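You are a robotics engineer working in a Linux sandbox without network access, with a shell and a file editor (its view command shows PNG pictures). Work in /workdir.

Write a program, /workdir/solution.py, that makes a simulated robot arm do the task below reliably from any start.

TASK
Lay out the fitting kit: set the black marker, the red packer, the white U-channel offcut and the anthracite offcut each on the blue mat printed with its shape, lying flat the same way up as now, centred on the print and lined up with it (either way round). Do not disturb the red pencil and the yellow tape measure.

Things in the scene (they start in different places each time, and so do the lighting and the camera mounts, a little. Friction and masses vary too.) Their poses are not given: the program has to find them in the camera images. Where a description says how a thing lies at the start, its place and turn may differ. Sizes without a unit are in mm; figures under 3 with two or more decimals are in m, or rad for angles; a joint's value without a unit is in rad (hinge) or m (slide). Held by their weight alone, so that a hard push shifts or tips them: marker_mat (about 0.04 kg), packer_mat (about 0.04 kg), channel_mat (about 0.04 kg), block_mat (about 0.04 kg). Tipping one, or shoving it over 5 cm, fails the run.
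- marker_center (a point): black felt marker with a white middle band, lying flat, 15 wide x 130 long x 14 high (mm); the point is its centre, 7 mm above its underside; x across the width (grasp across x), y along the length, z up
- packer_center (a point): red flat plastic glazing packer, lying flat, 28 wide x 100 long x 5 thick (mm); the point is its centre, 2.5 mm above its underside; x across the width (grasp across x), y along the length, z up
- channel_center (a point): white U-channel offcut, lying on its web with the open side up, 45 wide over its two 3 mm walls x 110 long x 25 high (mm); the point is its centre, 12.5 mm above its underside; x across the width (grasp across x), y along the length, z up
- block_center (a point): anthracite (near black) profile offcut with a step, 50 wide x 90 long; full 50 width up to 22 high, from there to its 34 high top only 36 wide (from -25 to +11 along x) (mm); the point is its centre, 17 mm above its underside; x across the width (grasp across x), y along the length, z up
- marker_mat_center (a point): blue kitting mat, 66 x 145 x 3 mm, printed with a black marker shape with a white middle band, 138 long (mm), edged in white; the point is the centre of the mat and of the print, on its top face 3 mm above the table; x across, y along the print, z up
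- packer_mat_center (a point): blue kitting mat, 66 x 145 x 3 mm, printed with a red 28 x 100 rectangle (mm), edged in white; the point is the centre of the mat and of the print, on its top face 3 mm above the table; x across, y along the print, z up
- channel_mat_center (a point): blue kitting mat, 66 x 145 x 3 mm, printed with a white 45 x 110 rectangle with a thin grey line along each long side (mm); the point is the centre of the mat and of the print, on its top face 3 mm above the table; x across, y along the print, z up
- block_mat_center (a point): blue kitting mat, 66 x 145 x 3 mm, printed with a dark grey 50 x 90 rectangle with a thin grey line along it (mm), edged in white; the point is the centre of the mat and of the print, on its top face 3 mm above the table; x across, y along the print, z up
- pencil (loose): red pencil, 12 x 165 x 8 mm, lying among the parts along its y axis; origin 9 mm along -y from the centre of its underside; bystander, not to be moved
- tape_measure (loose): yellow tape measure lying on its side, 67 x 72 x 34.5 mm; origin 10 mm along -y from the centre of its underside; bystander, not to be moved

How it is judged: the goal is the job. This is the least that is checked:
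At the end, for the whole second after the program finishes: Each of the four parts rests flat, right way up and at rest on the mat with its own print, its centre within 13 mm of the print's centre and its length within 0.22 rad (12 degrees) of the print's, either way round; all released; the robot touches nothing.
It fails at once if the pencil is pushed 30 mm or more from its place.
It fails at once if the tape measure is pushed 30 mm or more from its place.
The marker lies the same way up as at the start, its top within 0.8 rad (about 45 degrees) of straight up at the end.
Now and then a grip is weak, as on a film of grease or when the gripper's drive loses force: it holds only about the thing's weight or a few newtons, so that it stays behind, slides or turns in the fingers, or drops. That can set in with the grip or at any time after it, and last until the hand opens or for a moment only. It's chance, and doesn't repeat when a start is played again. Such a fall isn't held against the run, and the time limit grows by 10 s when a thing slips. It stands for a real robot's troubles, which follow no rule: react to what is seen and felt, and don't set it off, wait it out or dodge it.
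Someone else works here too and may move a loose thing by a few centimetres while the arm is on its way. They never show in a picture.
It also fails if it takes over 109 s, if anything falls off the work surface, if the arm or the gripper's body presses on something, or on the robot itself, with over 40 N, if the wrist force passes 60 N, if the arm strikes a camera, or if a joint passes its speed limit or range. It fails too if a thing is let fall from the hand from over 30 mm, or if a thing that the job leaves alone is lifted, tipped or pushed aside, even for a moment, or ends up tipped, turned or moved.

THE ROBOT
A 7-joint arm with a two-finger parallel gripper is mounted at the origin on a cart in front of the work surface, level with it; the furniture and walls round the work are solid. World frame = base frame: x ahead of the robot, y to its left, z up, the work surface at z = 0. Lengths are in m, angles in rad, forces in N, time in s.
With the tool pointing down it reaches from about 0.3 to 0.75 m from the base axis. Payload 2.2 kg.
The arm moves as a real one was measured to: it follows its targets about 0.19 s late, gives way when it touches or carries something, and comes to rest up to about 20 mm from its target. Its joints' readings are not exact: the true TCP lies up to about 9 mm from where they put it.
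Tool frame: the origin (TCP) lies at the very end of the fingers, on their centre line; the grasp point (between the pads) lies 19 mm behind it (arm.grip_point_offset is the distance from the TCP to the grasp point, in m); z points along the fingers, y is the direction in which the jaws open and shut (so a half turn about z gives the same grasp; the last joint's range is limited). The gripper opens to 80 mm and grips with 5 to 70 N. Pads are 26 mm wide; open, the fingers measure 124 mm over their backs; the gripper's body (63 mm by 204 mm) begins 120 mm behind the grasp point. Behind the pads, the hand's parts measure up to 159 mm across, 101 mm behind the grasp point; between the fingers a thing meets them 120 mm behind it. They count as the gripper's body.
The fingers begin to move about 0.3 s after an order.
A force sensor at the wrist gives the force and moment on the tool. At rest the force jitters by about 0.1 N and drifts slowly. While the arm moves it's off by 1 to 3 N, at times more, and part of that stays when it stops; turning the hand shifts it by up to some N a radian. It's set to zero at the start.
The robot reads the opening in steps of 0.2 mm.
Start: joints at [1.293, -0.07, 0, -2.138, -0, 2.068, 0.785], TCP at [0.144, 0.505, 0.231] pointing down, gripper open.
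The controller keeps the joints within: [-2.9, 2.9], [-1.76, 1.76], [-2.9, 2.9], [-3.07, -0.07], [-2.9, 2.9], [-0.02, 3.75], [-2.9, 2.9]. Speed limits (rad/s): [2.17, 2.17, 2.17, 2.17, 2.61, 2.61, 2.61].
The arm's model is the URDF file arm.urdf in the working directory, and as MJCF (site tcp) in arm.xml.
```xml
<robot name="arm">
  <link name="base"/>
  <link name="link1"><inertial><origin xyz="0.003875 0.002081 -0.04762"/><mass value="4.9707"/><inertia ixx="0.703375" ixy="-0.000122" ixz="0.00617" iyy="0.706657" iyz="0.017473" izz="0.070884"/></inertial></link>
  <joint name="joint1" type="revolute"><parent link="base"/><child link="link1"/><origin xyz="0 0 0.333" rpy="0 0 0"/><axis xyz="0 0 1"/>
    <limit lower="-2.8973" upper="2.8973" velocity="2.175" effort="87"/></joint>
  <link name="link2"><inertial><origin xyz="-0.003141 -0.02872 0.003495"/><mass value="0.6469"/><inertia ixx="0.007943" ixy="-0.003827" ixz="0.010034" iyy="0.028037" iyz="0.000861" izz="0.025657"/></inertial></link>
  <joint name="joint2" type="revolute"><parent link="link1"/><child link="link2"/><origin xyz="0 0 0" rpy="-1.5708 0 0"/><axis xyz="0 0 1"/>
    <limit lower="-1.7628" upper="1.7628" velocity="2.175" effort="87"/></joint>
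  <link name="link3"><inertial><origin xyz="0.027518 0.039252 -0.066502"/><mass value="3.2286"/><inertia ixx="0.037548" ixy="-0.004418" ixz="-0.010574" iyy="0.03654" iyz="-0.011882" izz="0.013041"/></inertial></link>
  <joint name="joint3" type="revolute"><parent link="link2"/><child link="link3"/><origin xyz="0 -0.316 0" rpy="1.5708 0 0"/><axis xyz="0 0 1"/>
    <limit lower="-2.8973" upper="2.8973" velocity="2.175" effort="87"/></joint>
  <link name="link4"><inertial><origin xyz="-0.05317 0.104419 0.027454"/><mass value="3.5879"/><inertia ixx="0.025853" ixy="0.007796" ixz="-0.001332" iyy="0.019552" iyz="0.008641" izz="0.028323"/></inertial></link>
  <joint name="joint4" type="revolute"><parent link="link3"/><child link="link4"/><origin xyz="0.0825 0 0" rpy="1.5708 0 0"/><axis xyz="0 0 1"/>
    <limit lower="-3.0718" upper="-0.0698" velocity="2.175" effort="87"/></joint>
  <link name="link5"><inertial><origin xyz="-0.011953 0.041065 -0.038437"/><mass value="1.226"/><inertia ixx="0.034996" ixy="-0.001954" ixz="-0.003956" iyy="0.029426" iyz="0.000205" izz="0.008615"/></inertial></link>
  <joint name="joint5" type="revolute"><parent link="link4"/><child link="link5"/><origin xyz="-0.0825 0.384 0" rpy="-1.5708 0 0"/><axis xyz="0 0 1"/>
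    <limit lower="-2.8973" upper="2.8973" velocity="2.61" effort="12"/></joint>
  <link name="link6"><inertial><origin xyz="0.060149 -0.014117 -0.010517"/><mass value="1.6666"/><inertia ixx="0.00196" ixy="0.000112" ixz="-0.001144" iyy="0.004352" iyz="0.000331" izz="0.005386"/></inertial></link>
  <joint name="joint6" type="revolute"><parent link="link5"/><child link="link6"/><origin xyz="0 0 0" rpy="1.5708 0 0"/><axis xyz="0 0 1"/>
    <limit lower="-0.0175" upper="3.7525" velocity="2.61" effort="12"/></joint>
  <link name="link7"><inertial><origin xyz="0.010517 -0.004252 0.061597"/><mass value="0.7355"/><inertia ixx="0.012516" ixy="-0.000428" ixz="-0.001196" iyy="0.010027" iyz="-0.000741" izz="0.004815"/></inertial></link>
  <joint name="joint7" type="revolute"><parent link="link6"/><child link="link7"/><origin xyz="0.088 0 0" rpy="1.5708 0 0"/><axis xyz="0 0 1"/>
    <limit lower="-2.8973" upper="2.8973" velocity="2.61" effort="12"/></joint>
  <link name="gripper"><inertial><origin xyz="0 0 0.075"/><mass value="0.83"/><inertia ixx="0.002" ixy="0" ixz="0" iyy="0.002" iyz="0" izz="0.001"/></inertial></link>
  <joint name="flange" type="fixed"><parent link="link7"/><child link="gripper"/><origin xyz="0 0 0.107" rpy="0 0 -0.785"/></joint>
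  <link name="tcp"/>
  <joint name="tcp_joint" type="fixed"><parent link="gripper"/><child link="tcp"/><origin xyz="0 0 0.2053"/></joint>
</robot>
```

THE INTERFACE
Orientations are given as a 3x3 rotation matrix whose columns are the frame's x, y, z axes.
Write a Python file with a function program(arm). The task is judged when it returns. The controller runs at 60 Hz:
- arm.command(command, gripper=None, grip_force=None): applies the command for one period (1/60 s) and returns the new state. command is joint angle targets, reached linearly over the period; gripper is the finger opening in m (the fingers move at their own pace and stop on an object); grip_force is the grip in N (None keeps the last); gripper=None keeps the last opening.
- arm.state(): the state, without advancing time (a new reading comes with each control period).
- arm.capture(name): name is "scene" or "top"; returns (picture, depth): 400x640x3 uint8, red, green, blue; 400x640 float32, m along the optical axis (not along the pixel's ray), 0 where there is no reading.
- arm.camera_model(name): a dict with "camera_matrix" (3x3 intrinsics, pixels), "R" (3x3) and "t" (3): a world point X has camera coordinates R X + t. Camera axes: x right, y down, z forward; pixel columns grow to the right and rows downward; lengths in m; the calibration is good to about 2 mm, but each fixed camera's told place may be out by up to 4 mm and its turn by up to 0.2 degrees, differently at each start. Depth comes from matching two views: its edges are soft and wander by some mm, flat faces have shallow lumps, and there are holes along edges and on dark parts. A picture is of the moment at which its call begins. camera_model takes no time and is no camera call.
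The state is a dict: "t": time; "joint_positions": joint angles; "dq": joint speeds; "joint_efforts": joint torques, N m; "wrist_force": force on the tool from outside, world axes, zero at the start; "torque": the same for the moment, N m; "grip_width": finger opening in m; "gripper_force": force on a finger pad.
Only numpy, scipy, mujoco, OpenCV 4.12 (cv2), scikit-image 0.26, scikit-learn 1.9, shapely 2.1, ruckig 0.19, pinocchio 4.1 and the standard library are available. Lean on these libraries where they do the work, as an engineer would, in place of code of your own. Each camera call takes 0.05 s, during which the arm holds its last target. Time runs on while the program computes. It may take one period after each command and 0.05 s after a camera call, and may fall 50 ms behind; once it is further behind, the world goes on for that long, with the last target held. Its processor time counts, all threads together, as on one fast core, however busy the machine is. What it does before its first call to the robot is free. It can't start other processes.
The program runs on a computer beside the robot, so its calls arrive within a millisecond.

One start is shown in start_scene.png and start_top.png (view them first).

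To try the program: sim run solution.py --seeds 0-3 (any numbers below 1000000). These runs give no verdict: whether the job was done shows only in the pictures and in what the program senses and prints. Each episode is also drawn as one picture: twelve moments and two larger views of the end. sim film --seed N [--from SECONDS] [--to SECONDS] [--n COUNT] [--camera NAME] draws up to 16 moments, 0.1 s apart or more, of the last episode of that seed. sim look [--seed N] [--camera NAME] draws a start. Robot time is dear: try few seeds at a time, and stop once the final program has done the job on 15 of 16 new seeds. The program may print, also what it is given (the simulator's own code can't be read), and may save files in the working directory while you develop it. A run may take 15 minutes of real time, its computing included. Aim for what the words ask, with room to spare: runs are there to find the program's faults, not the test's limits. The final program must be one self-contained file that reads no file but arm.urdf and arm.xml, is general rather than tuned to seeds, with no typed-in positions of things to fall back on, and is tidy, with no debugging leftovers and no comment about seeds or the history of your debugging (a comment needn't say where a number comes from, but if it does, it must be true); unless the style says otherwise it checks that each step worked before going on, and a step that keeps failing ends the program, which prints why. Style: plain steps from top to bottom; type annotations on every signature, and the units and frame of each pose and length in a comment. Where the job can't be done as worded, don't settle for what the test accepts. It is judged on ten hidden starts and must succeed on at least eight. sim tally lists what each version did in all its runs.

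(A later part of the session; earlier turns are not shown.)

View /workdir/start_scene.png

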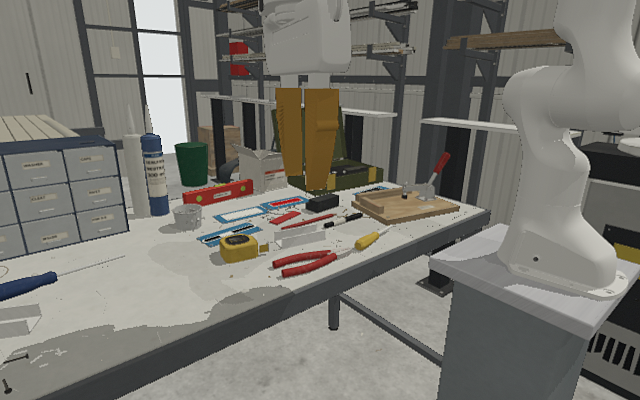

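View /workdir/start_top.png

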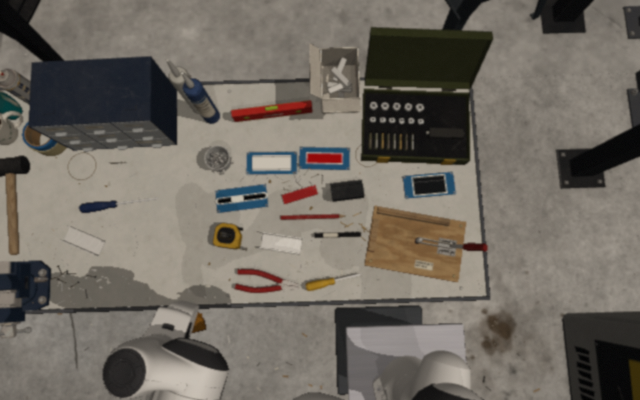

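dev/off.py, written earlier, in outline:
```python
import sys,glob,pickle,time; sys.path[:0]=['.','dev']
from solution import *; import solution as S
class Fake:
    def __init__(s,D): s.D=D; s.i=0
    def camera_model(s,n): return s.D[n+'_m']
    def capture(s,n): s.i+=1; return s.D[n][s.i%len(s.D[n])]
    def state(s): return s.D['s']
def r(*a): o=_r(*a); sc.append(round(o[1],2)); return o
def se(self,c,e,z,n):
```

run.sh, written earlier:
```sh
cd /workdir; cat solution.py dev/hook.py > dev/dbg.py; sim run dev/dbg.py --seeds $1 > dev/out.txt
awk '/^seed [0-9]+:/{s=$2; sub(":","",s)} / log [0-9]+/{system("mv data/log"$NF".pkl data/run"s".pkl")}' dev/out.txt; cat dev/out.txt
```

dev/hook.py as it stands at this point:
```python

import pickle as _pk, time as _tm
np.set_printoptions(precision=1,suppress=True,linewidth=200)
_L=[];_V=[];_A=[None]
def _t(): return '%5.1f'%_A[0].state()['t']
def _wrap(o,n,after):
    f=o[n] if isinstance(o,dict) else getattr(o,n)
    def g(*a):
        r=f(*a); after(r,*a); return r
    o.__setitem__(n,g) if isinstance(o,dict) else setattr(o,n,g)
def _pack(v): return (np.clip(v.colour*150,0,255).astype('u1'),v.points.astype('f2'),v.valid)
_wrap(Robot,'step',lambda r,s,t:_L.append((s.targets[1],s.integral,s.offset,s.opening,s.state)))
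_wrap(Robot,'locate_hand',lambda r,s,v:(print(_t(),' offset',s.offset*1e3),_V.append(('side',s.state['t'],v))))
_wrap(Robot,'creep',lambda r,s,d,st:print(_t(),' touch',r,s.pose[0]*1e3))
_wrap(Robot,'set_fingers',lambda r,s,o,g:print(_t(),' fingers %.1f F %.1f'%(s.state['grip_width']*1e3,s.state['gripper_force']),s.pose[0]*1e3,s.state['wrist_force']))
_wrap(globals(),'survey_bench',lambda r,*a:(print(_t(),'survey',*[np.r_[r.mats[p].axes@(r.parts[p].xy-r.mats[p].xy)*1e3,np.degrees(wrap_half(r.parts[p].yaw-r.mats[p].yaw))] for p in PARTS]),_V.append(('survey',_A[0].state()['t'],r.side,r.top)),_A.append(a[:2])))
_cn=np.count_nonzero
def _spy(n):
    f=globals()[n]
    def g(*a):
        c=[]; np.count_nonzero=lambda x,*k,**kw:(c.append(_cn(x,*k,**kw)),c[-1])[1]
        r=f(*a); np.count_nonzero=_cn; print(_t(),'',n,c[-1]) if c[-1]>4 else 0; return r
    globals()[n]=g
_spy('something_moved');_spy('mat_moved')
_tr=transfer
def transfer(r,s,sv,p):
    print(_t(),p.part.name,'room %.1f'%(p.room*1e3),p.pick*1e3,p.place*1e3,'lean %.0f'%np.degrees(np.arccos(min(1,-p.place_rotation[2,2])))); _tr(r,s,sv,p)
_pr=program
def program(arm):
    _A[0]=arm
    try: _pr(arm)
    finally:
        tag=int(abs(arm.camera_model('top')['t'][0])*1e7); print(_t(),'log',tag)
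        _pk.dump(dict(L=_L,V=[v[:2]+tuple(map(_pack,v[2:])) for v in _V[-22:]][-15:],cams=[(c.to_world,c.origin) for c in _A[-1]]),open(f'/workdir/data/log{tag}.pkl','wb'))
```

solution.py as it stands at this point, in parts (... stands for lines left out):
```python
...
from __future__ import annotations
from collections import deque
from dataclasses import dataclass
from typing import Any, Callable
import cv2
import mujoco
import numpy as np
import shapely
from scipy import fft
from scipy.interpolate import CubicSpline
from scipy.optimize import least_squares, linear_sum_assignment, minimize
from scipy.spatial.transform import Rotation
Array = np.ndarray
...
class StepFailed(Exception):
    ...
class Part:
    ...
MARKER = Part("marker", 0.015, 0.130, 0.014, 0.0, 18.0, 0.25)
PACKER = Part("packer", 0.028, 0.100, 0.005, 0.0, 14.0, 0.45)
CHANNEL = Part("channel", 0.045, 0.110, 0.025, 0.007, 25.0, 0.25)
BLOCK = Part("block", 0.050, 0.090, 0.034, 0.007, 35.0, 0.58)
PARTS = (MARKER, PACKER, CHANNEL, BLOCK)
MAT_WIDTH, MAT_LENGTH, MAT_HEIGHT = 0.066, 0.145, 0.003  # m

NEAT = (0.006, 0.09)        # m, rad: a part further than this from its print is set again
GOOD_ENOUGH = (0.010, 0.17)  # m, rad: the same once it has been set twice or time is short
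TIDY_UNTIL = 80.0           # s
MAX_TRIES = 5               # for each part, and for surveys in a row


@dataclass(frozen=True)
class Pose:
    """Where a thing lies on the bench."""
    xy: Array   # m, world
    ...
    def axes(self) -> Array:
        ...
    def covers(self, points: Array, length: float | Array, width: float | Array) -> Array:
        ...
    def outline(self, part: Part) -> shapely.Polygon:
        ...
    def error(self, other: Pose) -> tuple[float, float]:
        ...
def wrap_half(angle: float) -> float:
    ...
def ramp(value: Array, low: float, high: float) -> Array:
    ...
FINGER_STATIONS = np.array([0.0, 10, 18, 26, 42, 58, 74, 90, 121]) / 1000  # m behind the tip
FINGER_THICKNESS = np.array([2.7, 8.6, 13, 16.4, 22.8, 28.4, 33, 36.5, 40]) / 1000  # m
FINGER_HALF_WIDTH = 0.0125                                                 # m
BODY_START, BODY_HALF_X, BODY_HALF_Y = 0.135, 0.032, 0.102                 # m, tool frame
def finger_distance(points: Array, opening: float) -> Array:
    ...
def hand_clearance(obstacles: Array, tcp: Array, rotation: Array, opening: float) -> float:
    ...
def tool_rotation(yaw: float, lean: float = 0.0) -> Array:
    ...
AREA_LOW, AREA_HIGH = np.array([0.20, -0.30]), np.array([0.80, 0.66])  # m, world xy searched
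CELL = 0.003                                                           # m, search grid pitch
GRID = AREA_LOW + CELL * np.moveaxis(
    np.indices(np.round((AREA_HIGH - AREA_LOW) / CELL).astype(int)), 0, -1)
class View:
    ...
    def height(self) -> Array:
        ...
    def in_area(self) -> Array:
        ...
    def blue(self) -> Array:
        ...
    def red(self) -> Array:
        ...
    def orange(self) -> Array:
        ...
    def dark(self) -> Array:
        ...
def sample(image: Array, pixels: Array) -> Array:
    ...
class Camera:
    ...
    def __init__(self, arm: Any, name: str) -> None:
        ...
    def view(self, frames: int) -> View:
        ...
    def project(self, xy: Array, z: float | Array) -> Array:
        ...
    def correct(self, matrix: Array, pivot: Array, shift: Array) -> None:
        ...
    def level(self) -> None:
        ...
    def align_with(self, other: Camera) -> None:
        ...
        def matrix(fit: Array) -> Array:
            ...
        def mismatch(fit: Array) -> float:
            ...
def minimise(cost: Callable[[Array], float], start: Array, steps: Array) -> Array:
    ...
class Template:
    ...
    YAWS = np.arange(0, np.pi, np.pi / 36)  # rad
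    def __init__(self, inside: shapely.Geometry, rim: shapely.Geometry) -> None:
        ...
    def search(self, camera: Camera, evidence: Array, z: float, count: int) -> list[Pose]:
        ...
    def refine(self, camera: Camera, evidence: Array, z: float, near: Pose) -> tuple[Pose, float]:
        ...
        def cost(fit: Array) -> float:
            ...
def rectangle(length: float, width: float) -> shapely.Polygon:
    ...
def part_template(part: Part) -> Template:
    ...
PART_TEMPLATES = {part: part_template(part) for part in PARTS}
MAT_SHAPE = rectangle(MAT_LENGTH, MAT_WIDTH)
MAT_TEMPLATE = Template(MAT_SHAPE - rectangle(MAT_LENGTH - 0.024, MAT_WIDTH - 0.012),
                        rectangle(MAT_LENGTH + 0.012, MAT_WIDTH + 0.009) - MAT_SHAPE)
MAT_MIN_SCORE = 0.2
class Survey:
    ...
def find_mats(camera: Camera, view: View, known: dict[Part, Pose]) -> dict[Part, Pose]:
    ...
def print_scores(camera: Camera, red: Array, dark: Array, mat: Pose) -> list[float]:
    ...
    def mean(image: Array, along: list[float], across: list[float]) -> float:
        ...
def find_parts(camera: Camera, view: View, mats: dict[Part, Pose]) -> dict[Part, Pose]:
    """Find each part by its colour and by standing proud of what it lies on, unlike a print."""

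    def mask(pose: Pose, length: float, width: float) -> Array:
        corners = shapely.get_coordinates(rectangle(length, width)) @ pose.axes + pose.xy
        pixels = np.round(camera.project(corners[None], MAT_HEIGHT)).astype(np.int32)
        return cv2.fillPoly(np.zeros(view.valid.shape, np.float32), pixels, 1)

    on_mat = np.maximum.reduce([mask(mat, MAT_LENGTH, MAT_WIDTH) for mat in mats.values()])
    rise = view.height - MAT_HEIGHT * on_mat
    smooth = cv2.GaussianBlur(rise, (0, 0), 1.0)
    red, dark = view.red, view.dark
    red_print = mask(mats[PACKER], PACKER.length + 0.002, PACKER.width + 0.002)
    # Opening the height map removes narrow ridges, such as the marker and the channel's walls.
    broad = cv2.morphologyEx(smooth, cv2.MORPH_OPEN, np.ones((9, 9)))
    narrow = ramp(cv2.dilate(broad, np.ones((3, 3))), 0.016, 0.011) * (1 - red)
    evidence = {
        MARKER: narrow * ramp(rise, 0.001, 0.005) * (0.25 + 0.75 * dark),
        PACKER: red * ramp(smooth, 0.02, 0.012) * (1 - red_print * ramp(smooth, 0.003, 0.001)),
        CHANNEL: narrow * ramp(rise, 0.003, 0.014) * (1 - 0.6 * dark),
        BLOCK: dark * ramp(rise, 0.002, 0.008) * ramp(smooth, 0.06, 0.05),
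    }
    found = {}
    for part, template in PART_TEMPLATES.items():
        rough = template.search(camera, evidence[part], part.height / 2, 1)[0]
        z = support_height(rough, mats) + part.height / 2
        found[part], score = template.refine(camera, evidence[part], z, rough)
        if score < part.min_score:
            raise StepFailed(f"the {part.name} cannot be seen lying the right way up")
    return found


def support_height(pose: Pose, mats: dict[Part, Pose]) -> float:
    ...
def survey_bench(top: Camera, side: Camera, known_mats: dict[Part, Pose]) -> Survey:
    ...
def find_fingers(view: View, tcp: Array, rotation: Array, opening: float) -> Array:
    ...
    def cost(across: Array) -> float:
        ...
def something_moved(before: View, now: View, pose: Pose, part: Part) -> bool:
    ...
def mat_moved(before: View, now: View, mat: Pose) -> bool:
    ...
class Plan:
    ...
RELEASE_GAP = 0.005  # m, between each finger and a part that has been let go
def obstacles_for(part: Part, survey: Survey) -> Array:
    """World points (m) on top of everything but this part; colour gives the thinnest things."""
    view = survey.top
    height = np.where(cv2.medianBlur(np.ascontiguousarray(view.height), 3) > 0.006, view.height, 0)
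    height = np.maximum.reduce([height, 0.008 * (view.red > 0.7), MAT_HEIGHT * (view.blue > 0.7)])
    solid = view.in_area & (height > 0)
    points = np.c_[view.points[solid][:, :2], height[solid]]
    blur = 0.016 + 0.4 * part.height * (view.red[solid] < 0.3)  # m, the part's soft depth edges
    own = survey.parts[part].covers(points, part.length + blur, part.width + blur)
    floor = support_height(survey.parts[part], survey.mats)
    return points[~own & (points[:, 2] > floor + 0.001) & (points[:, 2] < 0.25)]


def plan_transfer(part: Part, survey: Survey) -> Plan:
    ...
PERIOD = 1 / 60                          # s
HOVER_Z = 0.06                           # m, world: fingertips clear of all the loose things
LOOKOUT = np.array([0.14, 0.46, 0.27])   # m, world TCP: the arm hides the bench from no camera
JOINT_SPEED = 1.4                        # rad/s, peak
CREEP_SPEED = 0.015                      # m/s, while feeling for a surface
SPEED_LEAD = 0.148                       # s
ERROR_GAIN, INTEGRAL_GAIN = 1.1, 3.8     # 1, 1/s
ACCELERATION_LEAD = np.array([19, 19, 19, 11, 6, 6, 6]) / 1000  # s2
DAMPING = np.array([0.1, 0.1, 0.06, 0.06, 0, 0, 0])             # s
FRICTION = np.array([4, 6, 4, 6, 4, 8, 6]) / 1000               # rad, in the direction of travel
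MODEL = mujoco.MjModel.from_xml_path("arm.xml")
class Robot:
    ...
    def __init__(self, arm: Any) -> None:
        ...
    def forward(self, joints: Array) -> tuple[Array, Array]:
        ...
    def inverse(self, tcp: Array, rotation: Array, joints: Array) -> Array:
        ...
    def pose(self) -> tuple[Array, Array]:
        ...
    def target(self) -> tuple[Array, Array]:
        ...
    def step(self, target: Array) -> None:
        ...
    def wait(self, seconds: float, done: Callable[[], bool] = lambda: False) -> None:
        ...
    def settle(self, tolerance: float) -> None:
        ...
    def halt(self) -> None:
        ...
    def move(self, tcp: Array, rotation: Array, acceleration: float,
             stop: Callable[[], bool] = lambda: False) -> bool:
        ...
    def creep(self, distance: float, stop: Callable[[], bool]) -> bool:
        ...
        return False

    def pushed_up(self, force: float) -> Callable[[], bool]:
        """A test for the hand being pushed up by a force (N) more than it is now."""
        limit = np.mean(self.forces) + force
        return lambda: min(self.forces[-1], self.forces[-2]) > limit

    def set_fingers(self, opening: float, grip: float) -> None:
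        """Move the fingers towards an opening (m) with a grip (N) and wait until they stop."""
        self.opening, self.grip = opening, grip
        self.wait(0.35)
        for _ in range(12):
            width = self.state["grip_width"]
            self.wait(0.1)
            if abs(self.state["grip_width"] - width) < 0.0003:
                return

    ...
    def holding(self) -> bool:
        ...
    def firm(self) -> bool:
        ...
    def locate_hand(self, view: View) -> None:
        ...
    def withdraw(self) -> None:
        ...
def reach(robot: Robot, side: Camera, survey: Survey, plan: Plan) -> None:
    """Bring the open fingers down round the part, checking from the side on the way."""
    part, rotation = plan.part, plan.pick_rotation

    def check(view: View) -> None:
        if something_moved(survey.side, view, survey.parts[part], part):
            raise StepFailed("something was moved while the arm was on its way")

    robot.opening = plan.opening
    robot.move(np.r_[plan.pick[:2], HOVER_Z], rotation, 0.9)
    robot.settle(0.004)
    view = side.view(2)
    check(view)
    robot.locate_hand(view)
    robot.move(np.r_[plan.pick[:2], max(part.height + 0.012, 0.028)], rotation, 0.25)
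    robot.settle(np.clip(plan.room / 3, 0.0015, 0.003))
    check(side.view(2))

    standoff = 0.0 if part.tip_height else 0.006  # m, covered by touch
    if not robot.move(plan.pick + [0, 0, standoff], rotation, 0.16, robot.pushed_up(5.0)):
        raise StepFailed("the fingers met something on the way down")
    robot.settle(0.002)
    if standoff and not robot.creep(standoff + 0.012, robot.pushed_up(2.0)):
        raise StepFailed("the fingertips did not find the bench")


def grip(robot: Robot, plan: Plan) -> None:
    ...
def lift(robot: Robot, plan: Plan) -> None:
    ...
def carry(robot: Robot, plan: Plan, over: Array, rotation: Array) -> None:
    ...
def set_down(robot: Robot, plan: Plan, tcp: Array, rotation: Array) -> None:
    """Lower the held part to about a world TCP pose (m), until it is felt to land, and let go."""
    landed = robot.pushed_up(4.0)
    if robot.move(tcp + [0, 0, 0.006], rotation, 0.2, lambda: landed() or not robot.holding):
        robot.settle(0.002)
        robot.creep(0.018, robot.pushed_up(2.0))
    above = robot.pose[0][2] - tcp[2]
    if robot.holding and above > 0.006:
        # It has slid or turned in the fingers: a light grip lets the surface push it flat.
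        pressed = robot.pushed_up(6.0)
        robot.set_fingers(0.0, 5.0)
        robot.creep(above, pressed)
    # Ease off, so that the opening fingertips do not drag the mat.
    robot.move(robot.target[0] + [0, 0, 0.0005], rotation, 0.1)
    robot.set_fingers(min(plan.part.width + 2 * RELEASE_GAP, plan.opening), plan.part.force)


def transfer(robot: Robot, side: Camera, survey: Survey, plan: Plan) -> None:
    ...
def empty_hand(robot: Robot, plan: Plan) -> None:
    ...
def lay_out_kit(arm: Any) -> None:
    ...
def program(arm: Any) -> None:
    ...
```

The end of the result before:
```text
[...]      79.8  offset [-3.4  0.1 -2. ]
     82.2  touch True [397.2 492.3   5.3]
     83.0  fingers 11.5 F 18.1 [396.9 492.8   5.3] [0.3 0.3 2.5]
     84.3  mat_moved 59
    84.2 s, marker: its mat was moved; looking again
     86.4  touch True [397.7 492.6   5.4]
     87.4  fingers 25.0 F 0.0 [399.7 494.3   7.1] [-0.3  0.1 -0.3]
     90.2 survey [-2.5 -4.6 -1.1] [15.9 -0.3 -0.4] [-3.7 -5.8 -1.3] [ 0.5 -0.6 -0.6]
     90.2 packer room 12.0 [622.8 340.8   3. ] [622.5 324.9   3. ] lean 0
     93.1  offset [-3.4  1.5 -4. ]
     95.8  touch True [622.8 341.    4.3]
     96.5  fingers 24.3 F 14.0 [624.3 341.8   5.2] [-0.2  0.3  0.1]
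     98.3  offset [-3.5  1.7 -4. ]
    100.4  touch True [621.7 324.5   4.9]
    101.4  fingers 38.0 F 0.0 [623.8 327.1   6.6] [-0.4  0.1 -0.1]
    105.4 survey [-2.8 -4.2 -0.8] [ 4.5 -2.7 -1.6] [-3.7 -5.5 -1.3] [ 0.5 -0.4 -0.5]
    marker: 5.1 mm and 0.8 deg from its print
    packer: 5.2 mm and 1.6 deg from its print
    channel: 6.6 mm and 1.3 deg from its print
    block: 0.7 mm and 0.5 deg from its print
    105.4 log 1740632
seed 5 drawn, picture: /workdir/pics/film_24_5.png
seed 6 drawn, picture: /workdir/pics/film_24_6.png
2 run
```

```bash
cd /workdir; python3 - <<'E'
s=open('solution.py').read()
def rep(a,b):
    global s
    assert s.count(a)==1,a
    s=s.replace(a,b)
rep("    # Ease off, so that the opening fingertips do not drag the mat.\n    robot.move(robot.target[0] + [0, 0, 0.0005], rotation, 0.1)\n","    if not plan.part.tip_height:\n        robot.ease_off()\n")
rep('''    if standoff and not robot.creep(standoff + 0.012, robot.pushed_up(2.0)):
        raise StepFailed("the fingertips did not find the bench")
''','''    if standoff:
        if not robot.creep(standoff + 0.012, robot.pushed_up(2.0)):
            raise StepFailed("the fingertips did not find the bench")
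        if support_height(survey.parts[part], survey.mats):
            robot.ease_off()
''')
rep("    def set_fingers",'''    def ease_off(self) -> None:
        """Rise a little, so that moving fingertips do not drag the mat they have touched."""
        tcp, rotation = self.target
        self.move(tcp + [0, 0, 0.0005], rotation, 0.1)

    def set_fingers''')
rep("    height = np.maximum.reduce([height, 0.008 * (view.red > 0.7), MAT","    red_thing = (view.red > 0.7) & ~survey.mats[PACKER].covers(view.points, MAT_LENGTH, MAT_WIDTH)\n    height = np.maximum.reduce([height, 0.008 * red_thing, MAT")
rep('''        rough = template.search(camera, evidence[part], part.height / 2, 1)[0]
        z = support_height(rough, mats) + part.height / 2
''','''        # The evidence is centred half way up a solid part, but high on the channel's walls.
        z = part.height * (0.72 if part is CHANNEL else 0.5)
        rough = template.search(camera, evidence[part], z, 1)[0]
        z += support_height(rough, mats)
''')
rep("NEAT = (0.006, 0.09)        #","NEAT = (0.007, 0.09)         #")
rep("TIDY_UNTIL = 80.0           #","TIDY_UNTIL = 80.0            #");rep("MAX_TRIES = 5               #","MAX_TRIES = 5                #")
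open('solution.py','w').write(s)
h=open('dev/hook.py').read()
h=h.replace("_cn=np","_S=[]\n_wrap(Template,'refine',lambda r,*a:_S.append(int(r[1]*100)))\n_cn=np").replace("for p in PARTS]),","for p in PARTS],_S[-8:]),")
open('dev/hook.py','w').write(h)
E
rm data/run*.pkl; for s in 18 23 13 20; do bash dev/run.sh $s | grep -v -e offset -e 'run$'; done
```

```text
seed 18: ran (61.19 s, 0.66 s of it while the program computed)
  peaks (forces smoothed over 0.04 s; joint_speed as a share of its limit): {'wrist_N': 4.75, 'joint_speed': 0.63}; upsets: ['marker was moved 35 mm at 2.4 s']
  printed:
      0.8 survey [-108.6  -40.3  -16.4] [-69.9 241.6 -52.5] [-63.2 122.3  71.5] [269.3 105.7 -25.3] [60, 58, 48, 46, 49, 80, 38, 85]
      0.9 packer room 12.0 [364.5 306.    0. ] [613.8 339.2   3. ] lean 0
      5.4  touch True [365.1 306.9   1.6]
      6.1  fingers 25.7 F 14.1 [366.3 306.7   1.9] [-0.  -0.6  0.6]
     10.4  touch True [614.5 339.5   4.5]
     11.4  fingers 38.0 F 0.2 [614.7 339.6   4.7] [-0.2 -0.1  0.5]
     15.4 survey [-75.6 -51.5 -16.5] [-0.3 -3.4 -2. ] [-63.7 121.4  71.4] [269.2 105.7 -25.7] [60, 58, 48, 46, 49, 78, 36, 85]
     15.4 block room 12.0 [390.3 176.9   7. ] [525.7 -78.6  10. ] lean 0
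     20.4  fingers 48.1 F 34.9 [389.7 177.1   6.9] [-0.  -0.1  0.1]
     25.4  touch True [525.6 -78.5   9. ]
     26.1  fingers 60.0 F 0.0 [526.2 -78.6   9.2] [ 0.1 -0.1  0.1]
     30.0 survey [-75.2 -51.7 -16.6] [-0.7 -2.8 -1.4] [-63.4 122.   71. ] [ 1.7 -1.1  0.6] [60, 58, 48, 45, 49, 77, 36, 79]
     30.0 channel room 10.5 [513.8 117.5   7. ] [635.  182.4  10. ] lean 0
     35.1  fingers 43.1 F 25.0 [513.2 117.4   6.8] [-0.1 -0.5  0.1]
     40.3  touch True [636.2 182.5  11.1]
     41.0  fingers 55.0 F 0.0 [635.8 183.   10.8] [ 0.  -0.2 -0.1]
     45.0 survey [-75.1 -51.7 -16.6] [-0.4 -3.  -1.6] [-2.3 -2.2 -0.8] [ 1.8 -1.   0.7] [60, 48, 45, 45, 49, 78, 55, 79]
     45.0 marker room 6.0 [580.4 434.1   0. ] [520.  507.5   3. ] lean 0
     50.3  touch True [580.7 434.3   2.2]
     51.0  fingers 11.6 F 18.2 [580.5 435.    2.3] [ 0.9 -0.7  2.6]
     55.0  touch True [520.1 507.6   6.7]
     56.0  fingers 25.0 F 0.0 [522.  508.7   7.8] [-0.1 -0.1 -0. ]
     59.7 survey [ 0.8 -3.5 -1.3] [-0.3 -3.1 -1.9] [-2.6 -2.  -0.6] [ 1.8 -1.   0.8] [60, 49, 45, 45, 51, 79, 54, 79]
    marker: 3.6 mm and 1.3 deg from its print
    packer: 3.1 mm and 1.9 deg from its print
    channel: 3.3 mm and 0.6 deg from its print
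    block: 2.0 mm and 0.8 deg from its print
     59.7 log 1765256
seed 18 drawn, picture: /workdir/pics/film_25_18.png
seed 23: ran (65.58 s, 0.84 s of it while the program computed)
  peaks (forces smoothed over 0.04 s; joint_speed as a share of its limit): {'wrist_N': 5.45, 'joint_speed': 0.64}; upsets: ['marker was moved 27 mm at 1.7 s']
  printed:
      0.8 survey [407.1 -28.5 -18.8] [ 25.3 234.1 -17.2] [-177.3  144.7  -37.7] [-184.3  129.5  -12.1] [61, 60, 50, 45, 48, 80, 36, 83]
      0.9 marker room 12.0 [520.4 293.5   0. ] [ 520.7 -114.6    3. ] lean 0
      3.0  something_moved 136
    2.9 s, marker: something was moved while the arm was on its way; looking again
      5.2 survey [421.4 -50.5 -19.4] [ 25.4 233.9 -17.4] [-177.1  144.4  -37.7] [-184.1  129.5  -12. ] [61, 60, 50, 45, 48, 80, 36, 83]
      5.3 marker room 12.0 [541.3 309.3   0. ] [ 520.7 -114.6    3. ] lean 0
      9.8  touch True [541.4 309.5   2.1]
     10.5  fingers 11.6 F 18.1 [542.  309.2   2.3] [0.6 0.1 1.4]
     15.7  touch True [ 521.  -114.7    1.7]
     16.7  fingers 25.0 F 0.0 [ 523.5 -115.3    3. ] [ 0.1 -0.1 -0. ]
     20.8 survey [-1.6 -2.6 -0.7] [ 25.5 233.9 -17.2] [-177.2  144.6  -37.4] [-184.1  129.6  -11.7] [61, 60, 51, 45, 50, 80, 36, 83]
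     20.8 packer room 12.0 [395.6 176.9   0. ] [630.9 175.5   3. ] lean 0
     25.6  touch True [396.7 177.6   0.4]
     26.4  fingers 25.7 F 14.0 [398.2 177.1   0.9] [-0.1 -0.2  0. ]
     31.0  touch True [631.4 175.6   2.6]
     32.0  fingers 38.0 F 0.0 [631.7 176.4   2.9] [-0.2  0.2  0. ]
     36.0 survey [-1.7 -2.7 -0.5] [ 3.9 -1.3 -2.9] [-176.9  144.6  -37.6] [-184.   129.6  -12.2] [61, 60, 51, 45, 51, 74, 35, 83]
     36.0 channel room 12.0 [361.3 265.9   7. ] [519.2 431.   10. ] lean 0
     41.0  fingers 43.2 F 25.0 [361.3 266.3   6.8] [-0.2 -0.2  0.4]
     45.2  touch True [520.  431.3  10. ]
     46.0  fingers 55.0 F 0.0 [520.2 431.1  10. ] [ 0.  -0.2  0. ]
     49.2 survey [-1.8 -2.7 -0.5] [ 2.8 -1.6 -2.4] [ 1.5 -1.7 -0. ] [-184.1  129.4  -12.2] [61, 51, 51, 45, 50, 72, 53, 83]
     49.2 block room 12.0 [518.4 143.9   7. ] [621.9 343.7  10. ] lean 0
     54.9  fingers 47.9 F 34.9 [518.3 143.6   7.1] [-0.2 -0.1  0.2]
     59.3  touch True [622.4 344.1  11. ]
     60.0  fingers 60.0 F 0.0 [623.2 342.9  11. ] [-0.1  0.3 -0.1]
     64.0 survey [-1.7 -2.9 -0.5] [ 2.5 -1.  -2.6] [ 1.5 -1.4  0.1] [ 1.7 -0.9  0.1] [61, 51, 51, 42, 51, 71, 53, 81]
    marker: 3.4 mm and 0.5 deg from its print
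    packer: 2.7 mm and 2.6 deg from its print
    channel: 2.1 mm and 0.1 deg from its print
    block: 1.9 mm and 0.1 deg from its print
     64.0 log 1595785
seed 23 drawn, picture: /workdir/pics/film_26_23.png
seed 13: ran (64.39 s, 0.71 s of it while the program computed)
  peaks (forces smoothed over 0.04 s; joint_speed as a share of its limit): {'wrist_N': 5.55, 'joint_speed': 0.63}; upsets: ['marker was moved 32 mm at 2.0 s']
  printed:
      0.8 survey [-301.1    4.2  -52. ] [-103.6  219.6   78.6] [117.9 294.1   9.7] [379.7  23.8  -4.5] [56, 54, 45, 43, 48, 80, 49, 85]
      0.9 channel room 12.0 [384.1 331.8   7. ] [681.2 223.   11.3] lean 3
      5.7  fingers 43.4 F 24.8 [383.8 331.8   7. ] [-0.1 -0.2  0.4]
     10.5  touch True [681.1 222.9  10.2]
     11.2  fingers 55.0 F 0.0 [681.  223.9  10.2] [ 0.4  0.2 -0.1]
     15.5 survey [-327.4   21.   -51.2] [-103.5  219.5   78.6] [ 2.  -1.4  0.4] [379.6  23.9  -4.8] [56, 45, 45, 43, 48, 80, 54, 85]
     15.5 marker room 12.0 [494.1 124.    0. ] [516.1 451.4   3. ] lean 0
     20.3  touch True [494.3 123.8   1.9]
     21.1  fingers 11.6 F 18.0 [495.4 125.    2.6] [0.4 0.5 0.5]
     25.7  touch True [516.5 451.2   5.3]
     26.7  fingers 25.0 F 0.0 [516.9 451.6   5.5] [ 0.2 -0.1  0.3]
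     30.2 survey [ 0.2 -0.5 -1.4] [-103.5  219.5   78.6] [ 2.  -1.4  0.1] [379.8  24.   -4.4] [56, 46, 45, 43, 50, 80, 55, 85]
     30.2 packer room 12.0 [379.3 222.3   0. ] [598.1 327.3   3. ] lean 0
     35.3  touch True [380.7 223.1   0.7]
     36.2  fingers 27.7 F 1.6 [381.  222.9   0.8] [ 0.6 -0.1  1.7]
    36.2 s, packer: the grip is weak; opening again
     37.1  fingers 51.9 F 0.8 [380.8 223.2   0.8] [1.  0.7 1.4]
     37.8  fingers 24.8 F 13.9 [380.  222.8   0.6] [ 0.3 -0.3  2.4]
     42.8  touch True [598.7 327.6   3.5]
     43.8  fingers 38.0 F 0.4 [598.7 328.2   3.9] [0.  0.  0.7]
     47.5 survey [ 0.  -0.3 -1.6] [0.5 0.9 0.1] [ 2.  -1.4  0.8] [379.8  23.9  -4.5] [57, 46, 44, 43, 50, 76, 55, 85]
     47.5 block room 9.0 [506.3 298.2   7. ] [535.2 -81.3  10. ] lean 0
     52.8  fingers 47.6 F 35.0 [506.3 298.1   7.1] [ 0.1 -0.4  0.6]
     58.2  touch True [535.2 -81.4   7.8]
     58.9  fingers 60.0 F 0.0 [535.7 -81.5   8.1] [0.1 0.1 0.1]
     62.9 survey [-0.  -0.  -1.1] [1.2 1.  0.4] [ 2.  -1.6  0.4] [-0.   0.1  0.1] [57, 46, 44, 44, 50, 76, 55, 79]
    marker: 0.1 mm and 1.1 deg from its print
    packer: 1.5 mm and 0.4 deg from its print
    channel: 2.6 mm and 0.4 deg from its print
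    block: 0.1 mm and 0.1 deg from its print
     62.9 log 2096785
seed 13 drawn, picture: /workdir/pics/film_27_13.png
seed 20: ran (66.86 s, 0.84 s of it while the program computed)
  peaks (forces smoothed over 0.04 s; joint_speed as a share of its limit): {'wrist_N': 4.2, 'joint_speed': 0.63}; upsets: ['marker was moved 26 mm at 2.1 s']
  printed:
      0.8 survey [373.2  95.3  51.5] [-213.3   98.5   36.3] [-304.3   11.4   17.1] [220.4 174.5  63.6] [61, 59, 44, 42, 54, 80, 49, 81]
      0.9 marker room 12.0 [491.8 270.    0. ] [ 540.5 -112.1    3. ] lean 0
      3.6  something_moved 57
    3.5 s, marker: something was moved while the arm was on its way; looking again
      5.9 survey [385.5 117.6  51.6] [-213.3   98.5   36.3] [-304.1   11.6   17. ] [220.5 174.4  63.4] [61, 59, 44, 42, 54, 80, 50, 80]
      6.0 packer room 12.0 [499.4 139.2   0. ] [620.7 340.3   3. ] lean 0
     10.8  touch True [499.5 139.4  -0.4]
     11.6  fingers 25.7 F 14.5 [500.1 138.7  -0.3] [-0.1  0.1  2.2]
     15.8  touch True [621.8 339.9   4.2]
     16.8  fingers 38.0 F 0.3 [621.1 341.8   4.5] [-0.1  0.   0.6]
     20.9 survey [386.1 117.7  51.5] [ 3.9 -4.3 -1.4] [-304.1   11.6   17.1] [220.5 174.5  63.1] [61, 59, 43, 42, 53, 75, 50, 81]
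     20.9 channel room 12.0 [413.5 241.9   7. ] [443.  544.8  10. ] lean 0
     25.7  fingers 43.2 F 24.9 [413.1 241.6   6.8] [-0.3 -0.1 -0.1]
     30.7  touch True [444.1 544.9  12.1]
     31.4  fingers 55.0 F 0.0 [443.2 546.1  12.1] [-0.1 -0.   0.1]
     34.7 survey [385.7 117.2  51.4] [ 5.  -3.7 -0.1] [ 1.3  0.7 -0.1] [220.4 174.5  63.3] [59, 54, 44, 42, 54, 76, 49, 81]
     34.7 marker room 12.0 [471.5 285.    0. ] [ 540.5 -112.1    3. ] lean 0
     39.6  touch True [471.3 284.9  -0.3]
     40.3  fingers 11.6 F 18.0 [473.2 285.1   0.6] [-0.2 -0.1  0.1]
     45.6  touch True [ 541.6 -111.8    3.3]
     46.6  fingers 25.0 F 0.0 [ 541.7 -112.     3.4] [-0.   0.   0.3]
     50.6 survey [ 0.9 -2.4  0.2] [ 4.5 -3.9  0.7] [1.9 0.5 0.3] [220.4 174.5  63.4] [59, 54, 44, 42, 50, 76, 48, 81]
     50.6 block room 12.0 [466.  390.3   7. ] [632.6 163.9  10. ] lean 0
     53.4  something_moved 8
     55.5  fingers 47.9 F 35.0 [465.5 389.9   6.8] [-0.4 -0.3  0.5]
     60.6  touch True [633.5 164.3   8.4]
     61.4  fingers 60.0 F 0.0 [634.2 164.4   8.5] [ 0.1 -0.   0.2]
     65.3 survey [ 0.8 -2.5  0.4] [ 4.1 -4.4 -0.9] [1.6 0.4 0.7] [-2.5 -0.2 -0.6] [59, 54, 42, 41, 50, 73, 49, 80]
    marker: 2.6 mm and 0.4 deg from its print
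    packer: 6.0 mm and 0.9 deg from its print
    channel: 1.7 mm and 0.7 deg from its print
    block: 2.5 mm and 0.6 deg from its print
     65.3 log 1840894
seed 20 drawn, picture: /workdir/pics/film_28_20.png
```

```bash
cd /workdir; cat > dev/mk.py <<'E'
import sys; sys.path[:0]=['dev']
from off import *
rows=[]
for s,a,b in ((18,(.565,.468),(.52,.5075)),(13,(.508,.15),(.516,.451)),(20,(.4918,.27),(.5405,-.112)),(23,(.52,.2935),(.52,-.1146))):
    D=pickle.load(open(f'data/run{s}.pkl','rb')); V=[v for v in D['V'] if v[0]=='survey']; T=[]
    for ci,k in((1,2),(0,3)):
      for v,p in((V[0],a),(V[-1],b)):
        M,o=D['cams'][ci]; r=np.linalg.solve(M,np.r_[p,.008]-o); u,w=(r[:2]/r[2]).astype(int)
        T.append(cv2.resize(((v[k][0][w-20:w+20,u-32:u+32,::-1]/200.).clip(0,1)**.6*255).astype('u1'),None,fx=6,fy=6,interpolation=cv2.INTER_CUBIC))
    rows.append(np.hstack(T))
cv2.imwrite('pics/m.png',np.vstack(rows))
E
python3 dev/mk.py
```

View /workdir/pics/m.png

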